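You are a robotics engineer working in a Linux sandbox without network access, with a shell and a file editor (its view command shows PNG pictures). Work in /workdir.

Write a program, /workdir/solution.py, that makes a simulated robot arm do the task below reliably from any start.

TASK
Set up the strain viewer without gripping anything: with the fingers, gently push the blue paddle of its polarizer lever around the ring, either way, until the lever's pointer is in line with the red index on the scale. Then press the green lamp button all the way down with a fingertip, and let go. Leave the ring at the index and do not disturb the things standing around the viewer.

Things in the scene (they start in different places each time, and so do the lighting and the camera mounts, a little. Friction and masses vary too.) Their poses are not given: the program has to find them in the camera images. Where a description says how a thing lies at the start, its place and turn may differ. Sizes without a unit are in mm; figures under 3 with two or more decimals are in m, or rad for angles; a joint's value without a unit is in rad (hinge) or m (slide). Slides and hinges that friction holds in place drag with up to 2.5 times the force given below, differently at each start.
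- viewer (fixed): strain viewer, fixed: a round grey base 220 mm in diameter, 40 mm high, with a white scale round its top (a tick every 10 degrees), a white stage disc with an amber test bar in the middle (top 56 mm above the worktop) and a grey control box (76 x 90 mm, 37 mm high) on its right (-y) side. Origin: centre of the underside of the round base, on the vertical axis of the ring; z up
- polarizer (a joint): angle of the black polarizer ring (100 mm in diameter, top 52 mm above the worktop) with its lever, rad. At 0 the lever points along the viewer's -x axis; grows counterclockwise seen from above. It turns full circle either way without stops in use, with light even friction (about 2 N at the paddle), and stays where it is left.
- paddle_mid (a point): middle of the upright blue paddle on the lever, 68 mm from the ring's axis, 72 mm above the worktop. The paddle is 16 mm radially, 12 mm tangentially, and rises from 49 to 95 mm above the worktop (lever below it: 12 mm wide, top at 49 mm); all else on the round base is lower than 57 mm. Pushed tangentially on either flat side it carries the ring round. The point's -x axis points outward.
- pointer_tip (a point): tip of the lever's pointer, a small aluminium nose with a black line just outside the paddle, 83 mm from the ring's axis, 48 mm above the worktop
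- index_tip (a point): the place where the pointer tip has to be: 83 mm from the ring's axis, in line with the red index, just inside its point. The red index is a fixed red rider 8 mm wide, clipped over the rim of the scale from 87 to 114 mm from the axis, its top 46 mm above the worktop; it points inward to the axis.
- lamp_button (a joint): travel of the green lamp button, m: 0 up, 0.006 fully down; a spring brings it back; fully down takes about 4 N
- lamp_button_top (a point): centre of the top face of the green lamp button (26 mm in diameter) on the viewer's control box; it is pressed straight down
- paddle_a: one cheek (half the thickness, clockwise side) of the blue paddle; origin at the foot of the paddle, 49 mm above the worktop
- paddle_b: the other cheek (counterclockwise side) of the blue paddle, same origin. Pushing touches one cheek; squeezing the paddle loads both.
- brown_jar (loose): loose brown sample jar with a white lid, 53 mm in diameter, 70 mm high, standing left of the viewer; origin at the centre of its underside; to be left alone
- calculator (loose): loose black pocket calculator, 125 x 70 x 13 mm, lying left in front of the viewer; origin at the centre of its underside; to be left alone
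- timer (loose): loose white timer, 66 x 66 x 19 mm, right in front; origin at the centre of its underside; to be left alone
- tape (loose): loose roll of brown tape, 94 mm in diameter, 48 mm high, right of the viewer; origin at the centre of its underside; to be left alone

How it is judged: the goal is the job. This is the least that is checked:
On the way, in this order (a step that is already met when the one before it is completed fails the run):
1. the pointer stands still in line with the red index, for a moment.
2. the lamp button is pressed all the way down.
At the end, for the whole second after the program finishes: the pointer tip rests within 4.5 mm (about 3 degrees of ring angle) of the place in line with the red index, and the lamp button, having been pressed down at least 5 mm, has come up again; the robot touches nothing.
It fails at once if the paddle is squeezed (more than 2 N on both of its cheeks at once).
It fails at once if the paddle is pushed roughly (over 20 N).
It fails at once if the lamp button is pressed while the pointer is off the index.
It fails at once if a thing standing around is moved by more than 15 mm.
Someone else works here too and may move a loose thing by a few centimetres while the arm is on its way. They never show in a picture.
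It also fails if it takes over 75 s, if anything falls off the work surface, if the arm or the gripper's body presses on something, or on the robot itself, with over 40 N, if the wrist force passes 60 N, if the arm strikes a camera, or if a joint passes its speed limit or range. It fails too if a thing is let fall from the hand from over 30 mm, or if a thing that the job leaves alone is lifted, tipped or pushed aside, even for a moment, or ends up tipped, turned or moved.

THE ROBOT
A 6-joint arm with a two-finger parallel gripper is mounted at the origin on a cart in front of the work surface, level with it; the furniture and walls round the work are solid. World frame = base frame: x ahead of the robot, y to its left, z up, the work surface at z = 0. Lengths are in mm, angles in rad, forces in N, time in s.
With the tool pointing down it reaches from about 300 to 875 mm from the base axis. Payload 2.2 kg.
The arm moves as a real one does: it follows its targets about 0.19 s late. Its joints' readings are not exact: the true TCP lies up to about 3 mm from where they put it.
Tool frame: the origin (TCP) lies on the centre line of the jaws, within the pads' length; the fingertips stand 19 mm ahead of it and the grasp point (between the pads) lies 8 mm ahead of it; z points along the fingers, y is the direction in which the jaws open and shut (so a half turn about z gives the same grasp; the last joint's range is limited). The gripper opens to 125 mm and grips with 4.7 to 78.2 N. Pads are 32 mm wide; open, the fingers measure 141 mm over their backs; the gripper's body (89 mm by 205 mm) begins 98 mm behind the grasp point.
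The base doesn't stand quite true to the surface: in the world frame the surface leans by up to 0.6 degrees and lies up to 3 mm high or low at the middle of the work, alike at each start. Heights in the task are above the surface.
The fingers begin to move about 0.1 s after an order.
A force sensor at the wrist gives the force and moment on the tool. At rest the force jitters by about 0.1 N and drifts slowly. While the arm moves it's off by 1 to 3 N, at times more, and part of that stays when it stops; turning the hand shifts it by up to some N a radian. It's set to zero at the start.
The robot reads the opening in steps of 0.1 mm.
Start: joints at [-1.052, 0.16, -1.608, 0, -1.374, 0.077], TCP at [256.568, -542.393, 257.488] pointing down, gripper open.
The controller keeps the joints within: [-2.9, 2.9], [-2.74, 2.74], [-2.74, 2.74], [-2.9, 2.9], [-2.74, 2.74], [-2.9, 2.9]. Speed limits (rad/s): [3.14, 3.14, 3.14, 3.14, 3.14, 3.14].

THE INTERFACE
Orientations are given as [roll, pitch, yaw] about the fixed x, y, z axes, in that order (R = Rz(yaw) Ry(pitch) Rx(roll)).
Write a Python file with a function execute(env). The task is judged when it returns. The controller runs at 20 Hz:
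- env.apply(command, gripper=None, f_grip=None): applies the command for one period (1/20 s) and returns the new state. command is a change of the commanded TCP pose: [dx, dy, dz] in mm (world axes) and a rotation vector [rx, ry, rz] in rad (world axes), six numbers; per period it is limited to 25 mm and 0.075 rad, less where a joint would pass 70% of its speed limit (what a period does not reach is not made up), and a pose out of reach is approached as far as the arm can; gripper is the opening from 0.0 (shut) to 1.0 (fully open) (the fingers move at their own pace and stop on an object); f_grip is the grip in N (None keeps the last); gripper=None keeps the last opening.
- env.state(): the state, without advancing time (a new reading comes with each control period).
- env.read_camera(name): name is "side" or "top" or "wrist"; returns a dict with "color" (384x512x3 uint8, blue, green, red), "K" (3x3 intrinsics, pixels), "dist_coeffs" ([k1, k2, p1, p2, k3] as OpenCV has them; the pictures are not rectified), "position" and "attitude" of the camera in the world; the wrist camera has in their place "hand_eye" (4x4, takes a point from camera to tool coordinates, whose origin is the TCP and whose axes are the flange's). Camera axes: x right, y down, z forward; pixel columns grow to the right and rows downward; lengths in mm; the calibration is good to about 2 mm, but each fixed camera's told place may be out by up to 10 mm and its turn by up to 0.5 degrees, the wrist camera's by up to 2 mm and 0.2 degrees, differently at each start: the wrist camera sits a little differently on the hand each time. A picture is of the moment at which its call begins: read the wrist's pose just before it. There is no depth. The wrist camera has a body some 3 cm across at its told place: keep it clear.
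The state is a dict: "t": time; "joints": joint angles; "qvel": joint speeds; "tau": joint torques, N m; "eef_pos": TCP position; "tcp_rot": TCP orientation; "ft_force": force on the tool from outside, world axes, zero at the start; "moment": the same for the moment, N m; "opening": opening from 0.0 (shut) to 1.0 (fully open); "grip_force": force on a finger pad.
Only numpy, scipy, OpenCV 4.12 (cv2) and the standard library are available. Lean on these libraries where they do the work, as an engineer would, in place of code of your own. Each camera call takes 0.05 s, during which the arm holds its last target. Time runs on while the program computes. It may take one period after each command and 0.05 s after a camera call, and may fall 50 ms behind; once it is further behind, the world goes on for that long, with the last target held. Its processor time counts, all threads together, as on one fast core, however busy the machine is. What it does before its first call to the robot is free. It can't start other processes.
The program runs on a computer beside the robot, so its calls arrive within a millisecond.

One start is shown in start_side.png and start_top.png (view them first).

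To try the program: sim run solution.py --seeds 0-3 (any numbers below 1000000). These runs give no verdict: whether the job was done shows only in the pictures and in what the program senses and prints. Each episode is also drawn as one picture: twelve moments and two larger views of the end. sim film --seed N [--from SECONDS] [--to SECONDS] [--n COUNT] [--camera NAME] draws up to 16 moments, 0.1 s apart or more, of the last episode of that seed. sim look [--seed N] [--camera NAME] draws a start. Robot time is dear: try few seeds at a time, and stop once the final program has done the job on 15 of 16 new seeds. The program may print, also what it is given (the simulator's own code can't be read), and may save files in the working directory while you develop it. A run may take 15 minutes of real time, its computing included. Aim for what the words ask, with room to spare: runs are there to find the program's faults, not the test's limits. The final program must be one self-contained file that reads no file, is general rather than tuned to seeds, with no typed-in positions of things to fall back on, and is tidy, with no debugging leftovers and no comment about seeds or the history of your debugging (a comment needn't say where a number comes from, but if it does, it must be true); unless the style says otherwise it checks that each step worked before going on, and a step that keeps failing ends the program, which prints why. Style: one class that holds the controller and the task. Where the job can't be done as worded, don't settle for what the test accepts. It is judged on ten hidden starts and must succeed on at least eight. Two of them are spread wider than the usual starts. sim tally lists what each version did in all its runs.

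View /workdir/start_side.png

View /workdir/start_top.png

```bash
cd /workdir; ls -la; sim --help; sim run --help; sim look --help; sim film --help; nproc; python3 -V
```

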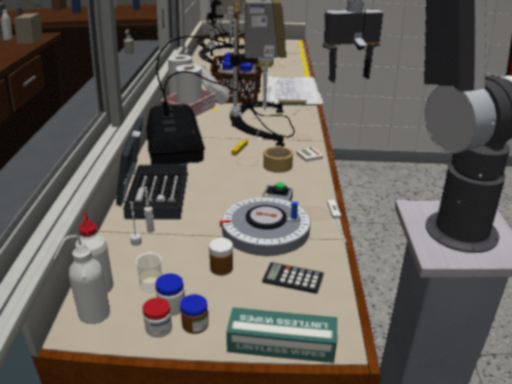

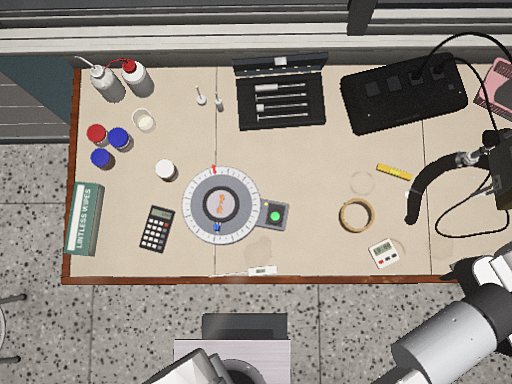

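```text
total 636
drwxr-xr-x  3 agent agent   4096 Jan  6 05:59 .
drwxr-xr-x 23 root  root    4096 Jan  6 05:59 ..
drwxr-xr-x  2 agent agent   4096 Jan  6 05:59 pics
-rw-r--r--  1 agent agent 264469 Jan  1  1970 start_side.png
-rw-r--r--  1 agent agent 371247 Jan  1  1970 start_top.png
usage: sim [-h] {run,look,film,tally} ...

positional arguments:
  {run,look,film,tally}

options:
  -h, --help            show this help message and exit
usage: sim run [-h] [--seeds SEEDS] [--film] program

positional arguments:
  program

options:
  -h, --help     show this help message and exit
  --seeds SEEDS
  --film
usage: sim look [-h] [--seed SEED] [--camera CAMERA]

options:
  -h, --help       show this help message and exit
  --seed SEED
  --camera CAMERA
usage: sim film [-h] [--seed SEED] [--from START] [--to STOP] [--n N]
                [--camera CAMERA]

options:
  -h, --help       show this help message and exit
  --seed SEED
  --from START
  --to STOP
  --n N
  --camera CAMERA
4
Python 3.13.15
```

```bash
cd /workdir; for s in 1 2 3 4 5 6; do sim look --seed $s --camera top; done; sim look --seed 1 --camera wrist; ls pics
cat > probe.py <<'E'
import numpy as np, cv2, pickle
def execute(env):
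    s=env.state(); print(s)
    for n in ("top","side","wrist"):
        c=env.read_camera(n); print(n,{k:v for k,v in c.items() if k!="color"})
E
sim run probe.py --seeds 1
```

```text
picture: /workdir/pics/look_1.png
picture: /workdir/pics/look_2.png
picture: /workdir/pics/look_3.png
picture: /workdir/pics/look_4.png
picture: /workdir/pics/look_5.png
picture: /workdir/pics/look_6.png
picture: /workdir/pics/look_7.png
look_1.png
look_2.png
look_3.png
look_4.png
look_5.png
look_6.png
look_7.png
seed 1: ran (1.45 s)
  peaks (forces smoothed over 0.04 s; joint_speed as a share of its limit): {'wrist_N': 0.8, 'joint_speed': 0.0}
  printed:
    {'t': 0.0, 'joints': array([-1.05228362,  0.16634994, -1.61771616,  0.00231677, -1.37374069,
            0.07670182]), 'qvel': array([-0.00129724,  0.00671032, -0.01107694,  0.00204761, -0.00236593,
            0.00075771]), 'tau': array([ 2.25619937e-01, -4.01381990e+01,  2.98549223e+01, -1.78276758e+00,
           -1.27345459e-01,  8.21868910e-03]), 'eef_pos': array([ 254.6402973 , -537.27763185,  248.37193288]), 'tcp_rot': array([-3.14057732,  0.01634051, -1.12944914]), 'ft_force': array([0., 0., 0.]), 'moment': array([0.01133175, 0.00755407, 0.00426993]), 'grip_force': 0.0, 'opening': 0.9999840051183622}
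    top {'K': array([[491.71054962,   0.        , 259.03904167],
           [  0.        , 491.71054962, 199.89452537],
           [  0.        ,   0.        ,   1.        ]]), 'dist_coeffs': array([-0.02866871,  0.        ,  0.        ,  0.        ,  0.        ]), 'position': array([ 337.99425898,  -69.89815928, 1366.38355368]), 'attitude': array([-3.02670435, -0.01086954, -1.58986147])}
    side {'K': array([[524.01411672,   0.        , 261.63186181],
           [  0.        , 524.01411672, 186.64006431],
           [  0.        ,   0.        ,   1.        ]]), 'dist_coeffs': array([-0.21924809,  0.        ,  0.        ,  0.        ,  0.        ]), 'position': array([ 527.45463507, 1129.35103313,  726.06743898]), 'attitude': array([-2.06326465,  0.00755431,  3.1153181 ])}
    wrist {'K': array([[395.14092542,   0.        , 259.55871541],
           [  0.        , 395.14092542, 190.56215473],
           [  0.        ,   0.        ,   1.        ]]), 'dist_coeffs': array([-0.13249075,  0.        ,  0.        ,  0.        ,  0.        ]), 'hand_eye': array([[ 4.15797723e-04, -9.71723108e-01, -2.36122909e-01,
             7.69660502e+01],
           [ 9.99999853e-01,  4.86384277e-04, -2.40693204e-04,
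            -1.67670681e+01],
           [ 3.48733619e-04, -2.36122774e-01,  9.71723167e-01,
            -1.86011871e+02],
           [ 0.00000000e+00,  0.00000000e+00,  0.00000000e+00,
             1.00000000e+00]])}
1 run
```

```bash
cd /workdir; python3 -c "
import cv2,numpy as np
I=[cv2.imread(f'pics/look_{i}.png') for i in range(1,8)]
print([i.shape for i in I])
I=[cv2.resize(i,(512,384)) for i in I]
cv2.imwrite('m.png',np.vstack([np.hstack(I[:3]),np.hstack(I[3:6])]))"; ls pics
```

View /workdir/m.png

View /workdir/pics/look_7.png

```text
[(384, 512, 3), (384, 512, 3), (384, 512, 3), (384, 512, 3), (384, 512, 3), (384, 512, 3), (384, 512, 3)]
look_1.png
look_2.png
look_3.png
look_4.png
look_5.png
look_6.png
look_7.png
```

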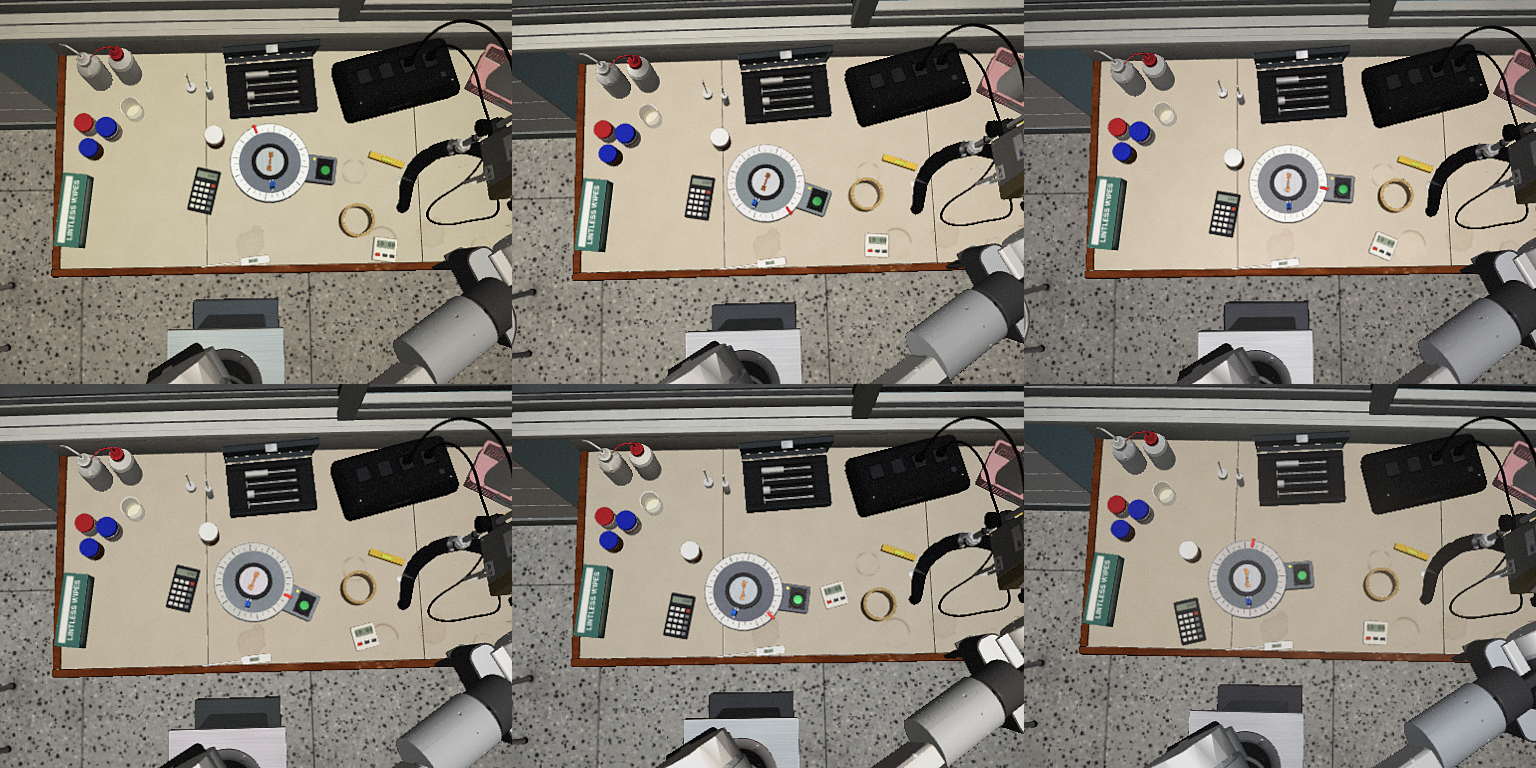

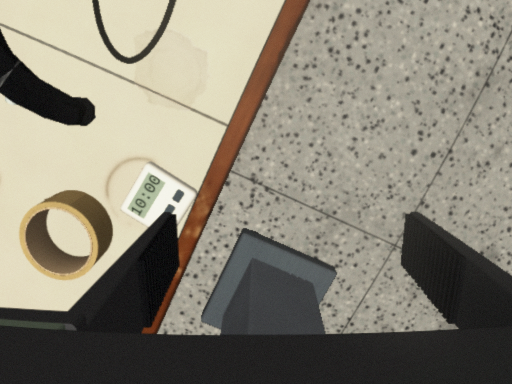

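```bash
cd /workdir; mkdir -p d; cat > probe.py <<'E'
import numpy as np, cv2, pickle
from scipy.spatial.transform import Rotation as R
def execute(env):
    np.set_printoptions(precision=3,suppress=True,linewidth=200)
    log=[]
    def snap(n):
        s=env.state(); c=env.read_camera(n); log.append((n,s,c))
    def show(t):
        s=env.state(); print(t,round(s['t'],2),s['eef_pos'],s['tcp_rot'],s['joints'],s['ft_force'],s['opening'])
    snap('top'); snap('side'); show('start')
    for i in range(10): env.apply([0]*6)
    show('rest')
    def go(p,yaw,n,g=None):
        s=env.state(); d=np.array(p)-s['eef_pos']
        r=(R.from_euler('xyz',[np.pi,0,yaw])*R.from_euler('xyz',s['tcp_rot']).inv()).as_rotvec()
        u=np.linspace(0,1,n+1); u=u*u*(3-2*u)
        for k in np.diff(u): env.apply(np.r_[d*k,r*k],gripper=g)
        for j in range(4):
            for i in range(4): env.apply([0]*6)
            show(str(p))
    go([540,0,220],0,60); snap('wrist')
    go([540,0,220],0,10,0.0); 
    for i in range(10): env.apply([0]*6)
    snap('wrist'); snap('side'); snap('top')
    go([560,0,140],0,20); snap('wrist'); snap('side')
    go([560,0,140],1.57,40); snap('wrist'); snap('side')
    pickle.dump(log,open('d/p.pkl','wb'))
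E
sim run probe.py --seeds 1
python3 -c "
import pickle,cv2,numpy as np
L=pickle.load(open('d/p.pkl','rb'))
W=[c['color'] for n,s,c in L if n=='wrist']
cv2.imwrite('m.png',cv2.resize(np.vstack([np.hstack(W[:2]),np.hstack(W[2:])]),None,fx=1.6,fy=1.6,interpolation=cv2.INTER_CUBIC))
S=[c['color'][20:260,170:350] for n,s,c in L if n=='side'][1:]
cv2.imwrite('m2.png',cv2.resize(np.hstack(S),None,fx=3,fy=3,interpolation=cv2.INTER_CUBIC))
"
```

View /workdir/m.png

View /workdir/m2.png

```text
seed 1: ran (12.5 s)
  peaks (forces smoothed over 0.04 s; joint_speed as a share of its limit): {'wrist_N': 1.27, 'joint_speed': 0.37}
  printed:
    start 0.1 [ 254.449 -537.051  247.946] [-3.141  0.017 -1.13 ] [-1.052  0.167 -1.618  0.002 -1.374  0.077] [-0.146  0.303 -0.676] 0.9999840051183622
    rest 0.6 [ 254.537 -537.158  248.156] [-3.141  0.017 -1.13 ] [-1.052  0.167 -1.618  0.002 -1.374  0.077] [-0.149  0.206 -0.286] 0.9999840051183622
    [540, 0, 220] 3.8 [541.264  -6.457 229.271] [ 3.14  -0.016 -0.002] [ 0.075  0.018 -1.813 -0.002 -1.294  0.077] [ 1.584  4.231 -0.506] 0.9999840051183622
    [540, 0, 220] 4.0 [541.818  -5.823 229.398] [ 3.14  -0.017 -0.   ] [ 0.076  0.019 -1.812 -0.003 -1.294  0.077] [ 1.066  4.187 -0.33 ] 0.9999840051183622
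    [540, 0, 220] 4.2 [541.961  -5.543 229.373] [ 3.14  -0.017  0.   ] [ 0.076  0.019 -1.812 -0.003 -1.294  0.077] [ 1.074  3.97  -0.388] 0.9999840051183622
    [540, 0, 220] 4.4 [542.009  -5.359 229.348] [ 3.14  -0.017  0.   ] [ 0.077  0.019 -1.812 -0.003 -1.294  0.077] [ 0.965  4.064 -0.241] 0.9999840051183622
    [540, 0, 220] 5.15 [540.311  -0.146 220.412] [ 3.141 -0.001  0.   ] [ 0.085  0.035 -1.812 -0.    -1.293  0.085] [1.393 4.038 0.062] 0.00403870761356366
    [540, 0, 220] 5.35 [540.292   0.026 220.318] [-3.142 -0.001  0.   ] [ 0.085  0.036 -1.812 -0.    -1.293  0.085] [ 1.339  4.085 -0.118] 0.00403870761356366
    [540, 0, 220] 5.55 [540.272   0.062 220.257] [-3.141 -0.001  0.   ] [ 0.085  0.036 -1.812  0.    -1.293  0.085] [1.326 4.088 0.06 ] 0.00403870761356366
    [540, 0, 220] 5.75 [540.27    0.079 220.217] [-3.141 -0.001 -0.   ] [ 0.085  0.036 -1.812  0.    -1.293  0.085] [ 1.333  4.233 -0.054] 0.00403870761356366
    [560, 0, 140] 7.6 [559.425   0.075 140.837] [3.142 0.001 0.   ] [ 0.082  0.153 -1.841  0.    -1.148  0.082] [ 1.323  4.05  -0.51 ] 0.00403870761356366
    [560, 0, 140] 7.8 [560.059   0.08  140.463] [-3.142 -0.     0.   ] [ 0.082  0.154 -1.841  0.    -1.146  0.082] [1.265 3.888 0.228] 0.00403870761356366
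    [560, 0, 140] 8.0 [559.813   0.041 139.991] [-3.142  0.     0.   ] [ 0.082  0.154 -1.842  0.    -1.146  0.082] [1.362 4.013 0.124] 0.00403870761356366
    [560, 0, 140] 8.2 [559.716   0.021 139.814] [3.142 0.001 0.   ] [ 0.082  0.154 -1.842  0.    -1.146  0.082] [ 1.577  4.066 -0.155] 0.00403870761356366
    [560, 0, 140] 10.5 [559.688   0.029 139.752] [-3.141  0.     1.563] [ 0.082  0.155 -1.842  0.    -1.146 -1.481] [-2.764  6.916 -0.124] 0.00403870761356366
    [560, 0, 140] 10.7 [559.828   0.042 139.746] [-3.141 -0.     1.569] [ 0.082  0.155 -1.842  0.    -1.146 -1.487] [-2.994  6.868 -0.13 ] 0.00403870761356366
    [560, 0, 140] 10.9 [559.821  -0.008 139.746] [-3.141 -0.     1.57 ] [ 0.082  0.155 -1.842  0.    -1.146 -1.488] [-2.874  6.992 -0.108] 0.00403870761356366
    [560, 0, 140] 11.1 [559.823  -0.134 139.751] [-3.141 -0.     1.57 ] [ 0.082  0.155 -1.842  0.    -1.146 -1.488] [-2.94   6.853 -0.163] 0.00403870761356366
seed 1 drawn, picture: /workdir/pics/film_2_1.png
1 run
```

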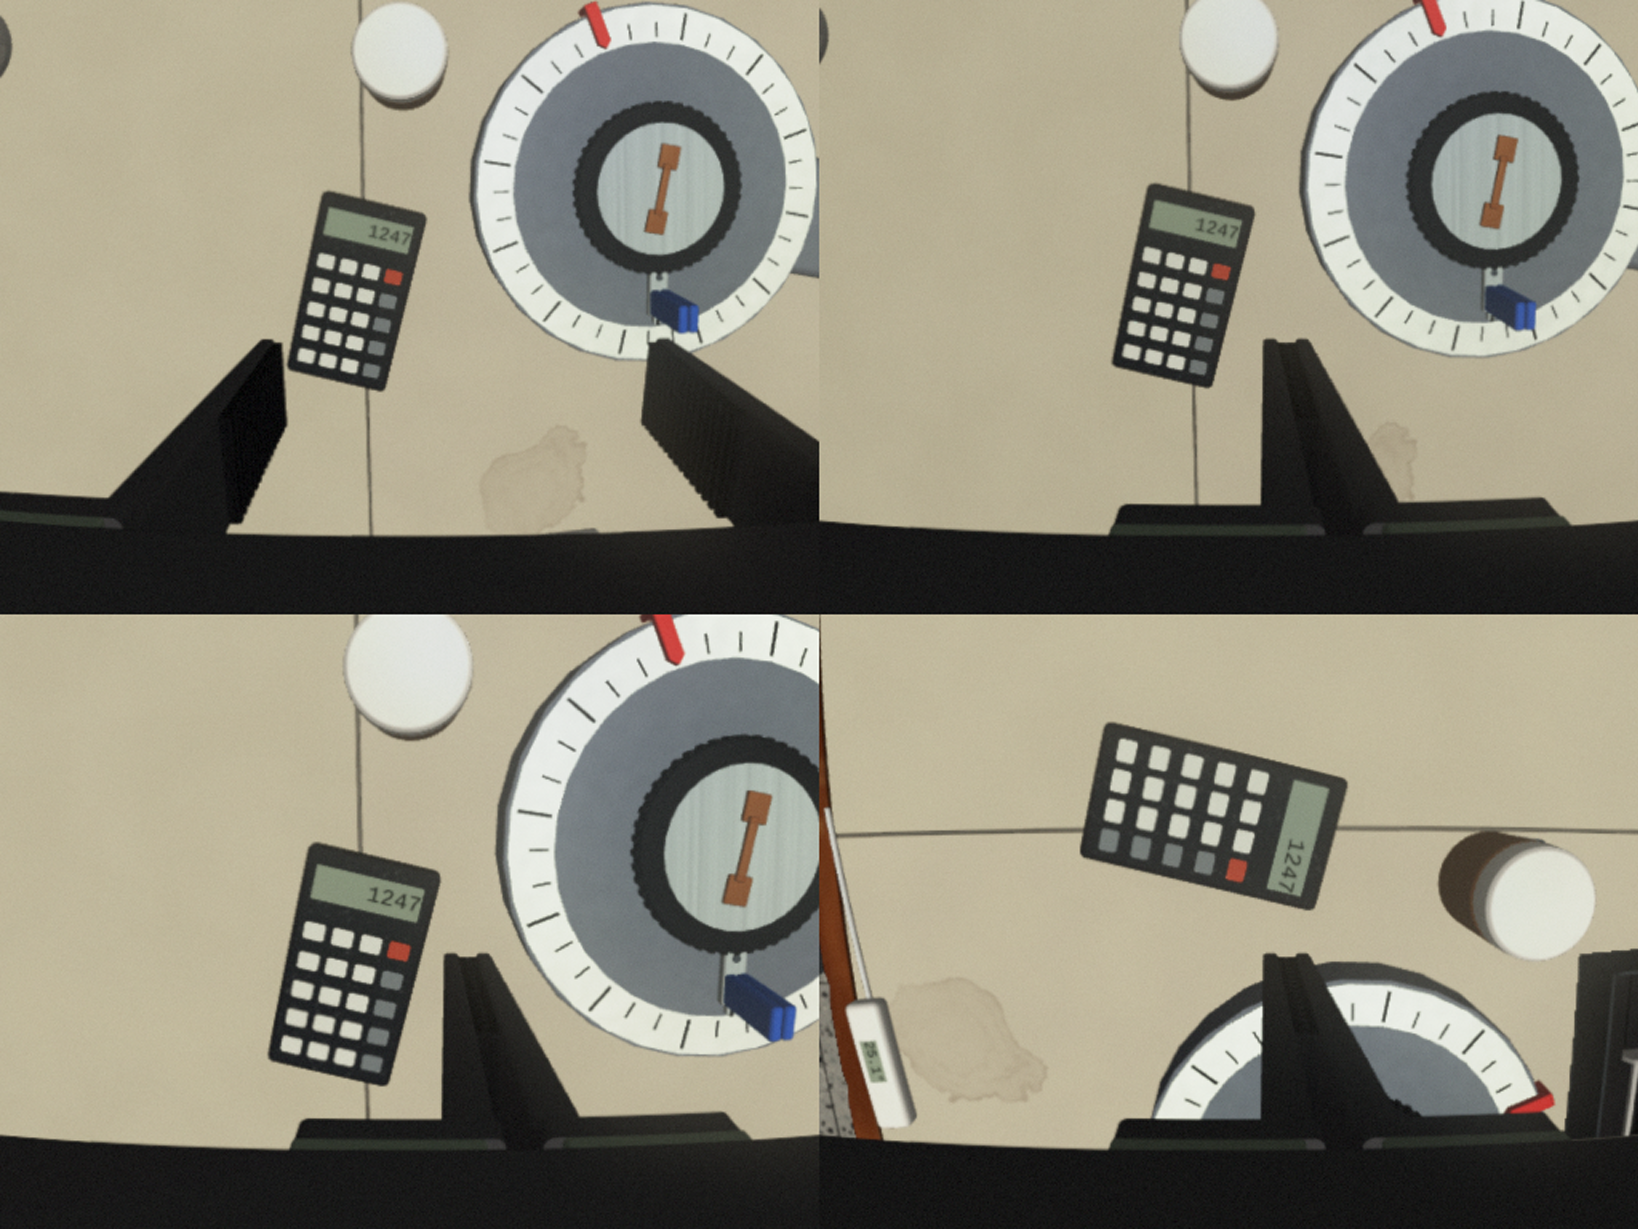

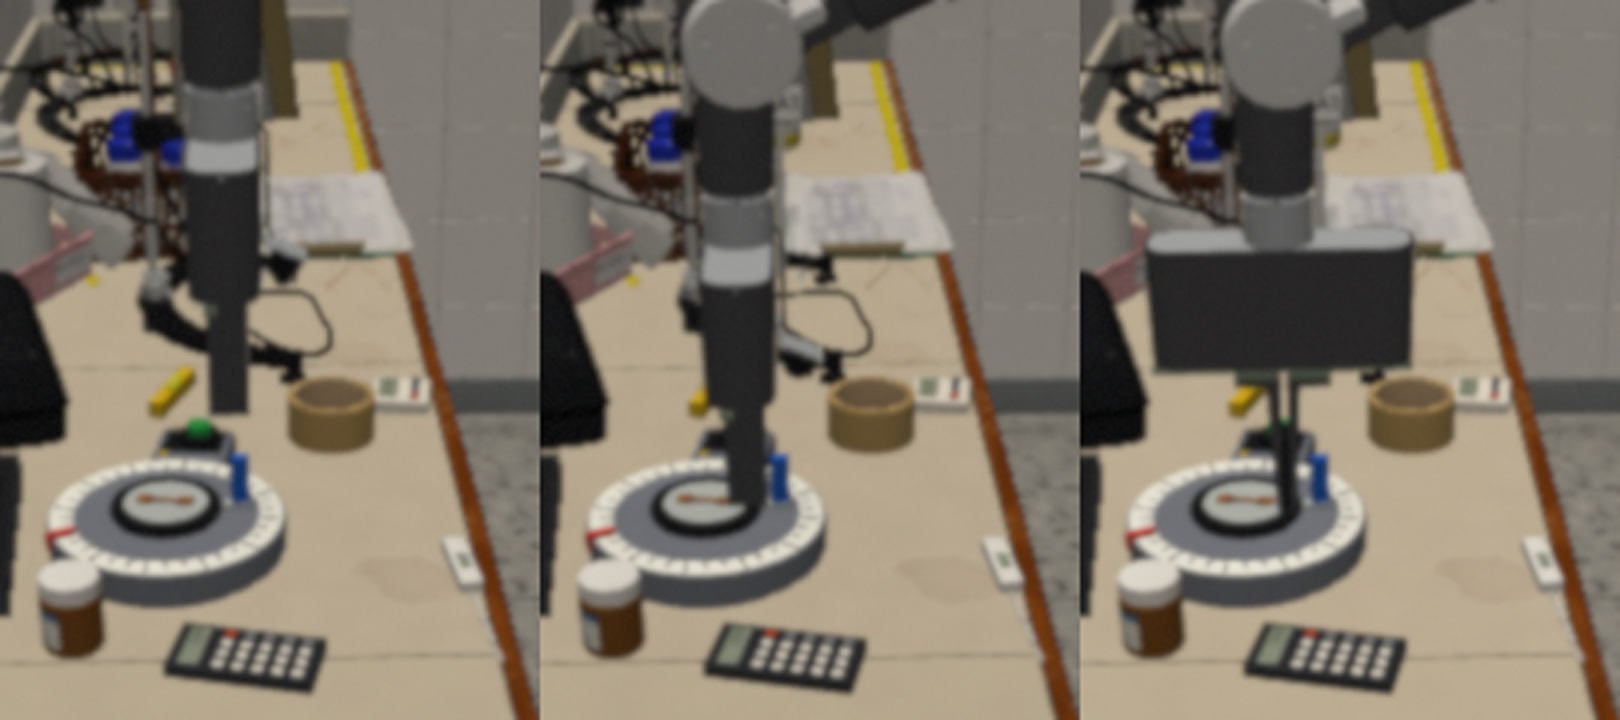

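```bash
cd /workdir; cat > t1.py <<'E'
import pickle,cv2,numpy as np
from scipy.spatial.transform import Rotation as R
from scipy.optimize import least_squares
L=pickle.load(open('d/p.pkl','rb'))
def pose(s,c):
    if 'hand_eye' in c:
        r=R.from_euler('xyz',s['tcp_rot']).as_matrix(); return s['eef_pos']+r@c['hand_eye'][:3,3], r@c['hand_eye'][:3,:3]
    return c['position'],R.from_euler('xyz',c['attitude']).as_matrix()
def plan(s,c,z,mid,half,res):
    p,r=pose(s,c); n=int(2*half/res)+1; f=(p[2]-z)/res; o=(p[:2]-mid+half)/res
    m=cv2.initUndistortRectifyMap(c['K'],c['dist_coeffs'],np.diag([1,1,-1.])@r,np.array([[f,0,o[0]],[0,f,o[1]],[0,0,1]]),(n,n),cv2.CV_32FC1)
    return cv2.remap(c['color'],*m,cv2.INTER_LINEAR)
out=[]
for n,s,c in L:
    if n=='side': continue
    mid=np.array([620,-150.]); im=plan(s,c,40,mid,200,.5); out.append(im)
    if n=='wrist':
        g=im.astype(np.float32).mean(2); 
        cen=np.array([632.,-150])
        for r0 in (85,109):
          for it in range(3):
            a=np.arange(360)*np.pi/180; rr=np.arange(r0-12,r0+12,.25) if it<1 else np.arange(r0-5,r0+5,.25)
            X=cen[0]+np.outer(np.cos(a),rr);Y=cen[1]+np.outer(np.sin(a),rr)
            P=cv2.remap(g,((X-mid[0]+200)/.5).astype('f4'),((Y-mid[1]+200)/.5).astype('f4'),1)
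            G=np.gradient(cv2.GaussianBlur(P,(0,0),2,sigmaY=.5),axis=1)*(1 if r0==85 else -1); k=G.argmax(1); ok=(G.max(1)>1)&(P.min(1)>10)
            pts=np.c_[X[np.arange(360),k],Y[np.arange(360),k]][ok]
            if len(pts)<10: break
            f=least_squares(lambda q:np.linalg.norm(pts-q[:2],axis=1)-q[2],[*cen,r0],loss='cauchy',f_scale=.5); cen=f.x[:2]
          print(pose(s,c)[0].round(1),f.x.round(2),(abs(f.fun)<1).sum())
cv2.imwrite('m.png',np.hstack(out[:2]))
E
python3 t1.py
```

View /workdir/m.png

```text
[615.8  11.7 416.6] [ 627.2  -150.13   81.2 ] 73
[615.8  11.7 416.6] [ 604.5  -132.61  107.07] 96
[617.1  16.8 406.2] [ 627.85 -148.15   80.94] 56
[617.1  16.8 406.2] [ 619.65 -144.68  109.11] 24
[636.8  16.8 325.8] [ 604.13 -132.52   85.06] 42
[636.8  16.8 325.8] [ 603.38 -131.57  106.65] 181
[543.2  76.8 325.8] [ 619.56 -143.58   83.83] 14
[543.2  76.8 325.8] [ 619.95 -136.45  105.19] 22
```

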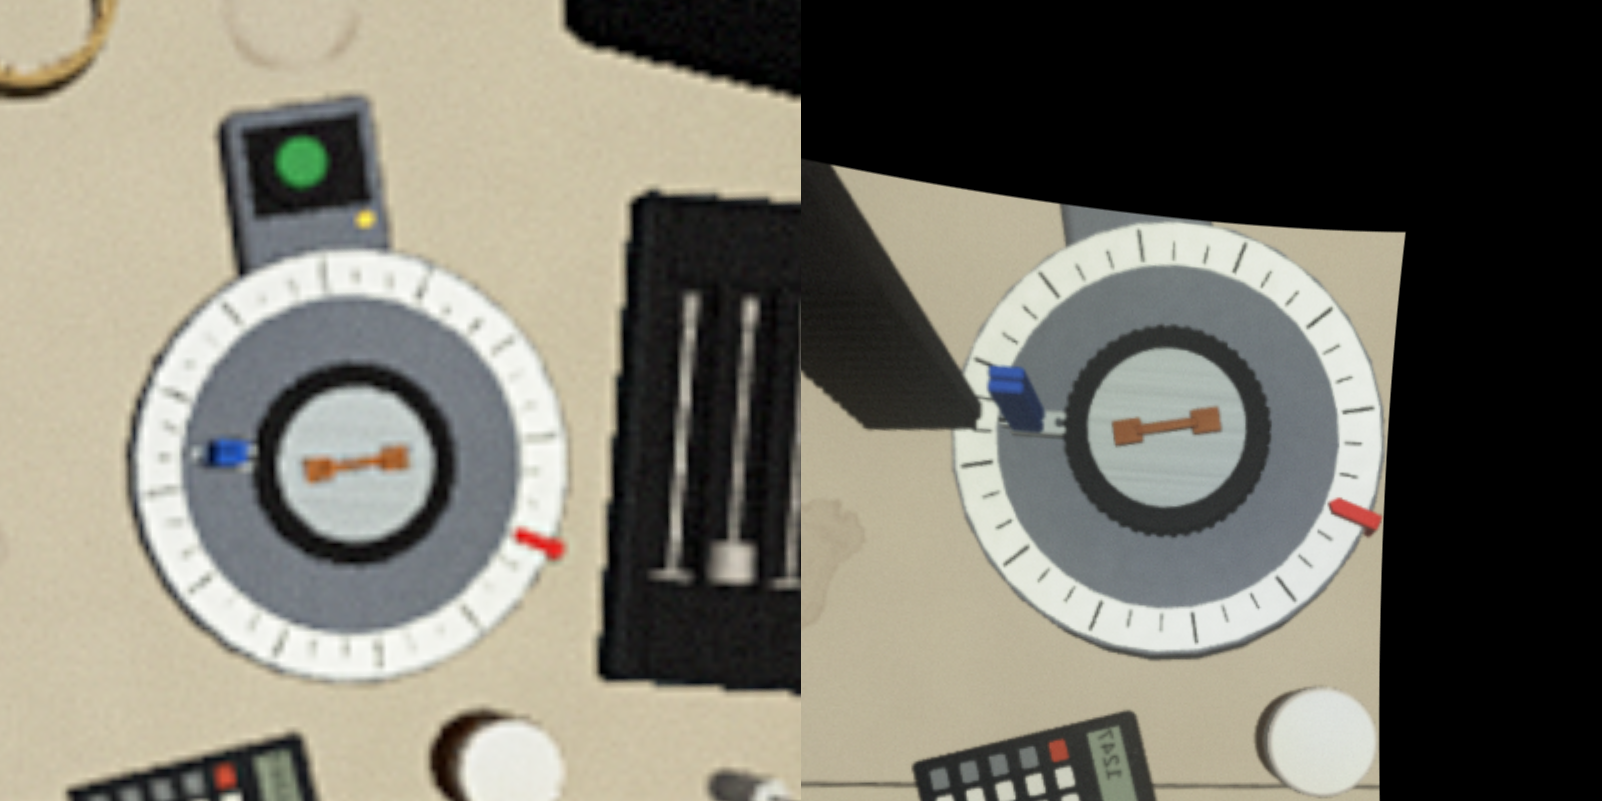

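```bash
cd /workdir; sed -i 's/cen=np.array(\[632.,-150\])/cen=np.array([604.,-132])/' t1.py; python3 t1.py
```

```text
[615.8  11.7 416.6] [ 603.11 -131.97   85.53] 348
[615.8  11.7 416.6] [ 603.25 -131.62  106.92] 283
[617.1  16.8 406.2] [ 603.14 -131.91   85.54] 346
[617.1  16.8 406.2] [ 603.34 -131.5   106.84] 248
[636.8  16.8 325.8] [ 603.18 -131.93   85.41] 228
[636.8  16.8 325.8] [ 603.39 -131.57  106.65] 181
[543.2  76.8 325.8] [ 603.12 -130.88   85.06] 105
[543.2  76.8 325.8] [ 603.08 -131.11  106.79] 122
```

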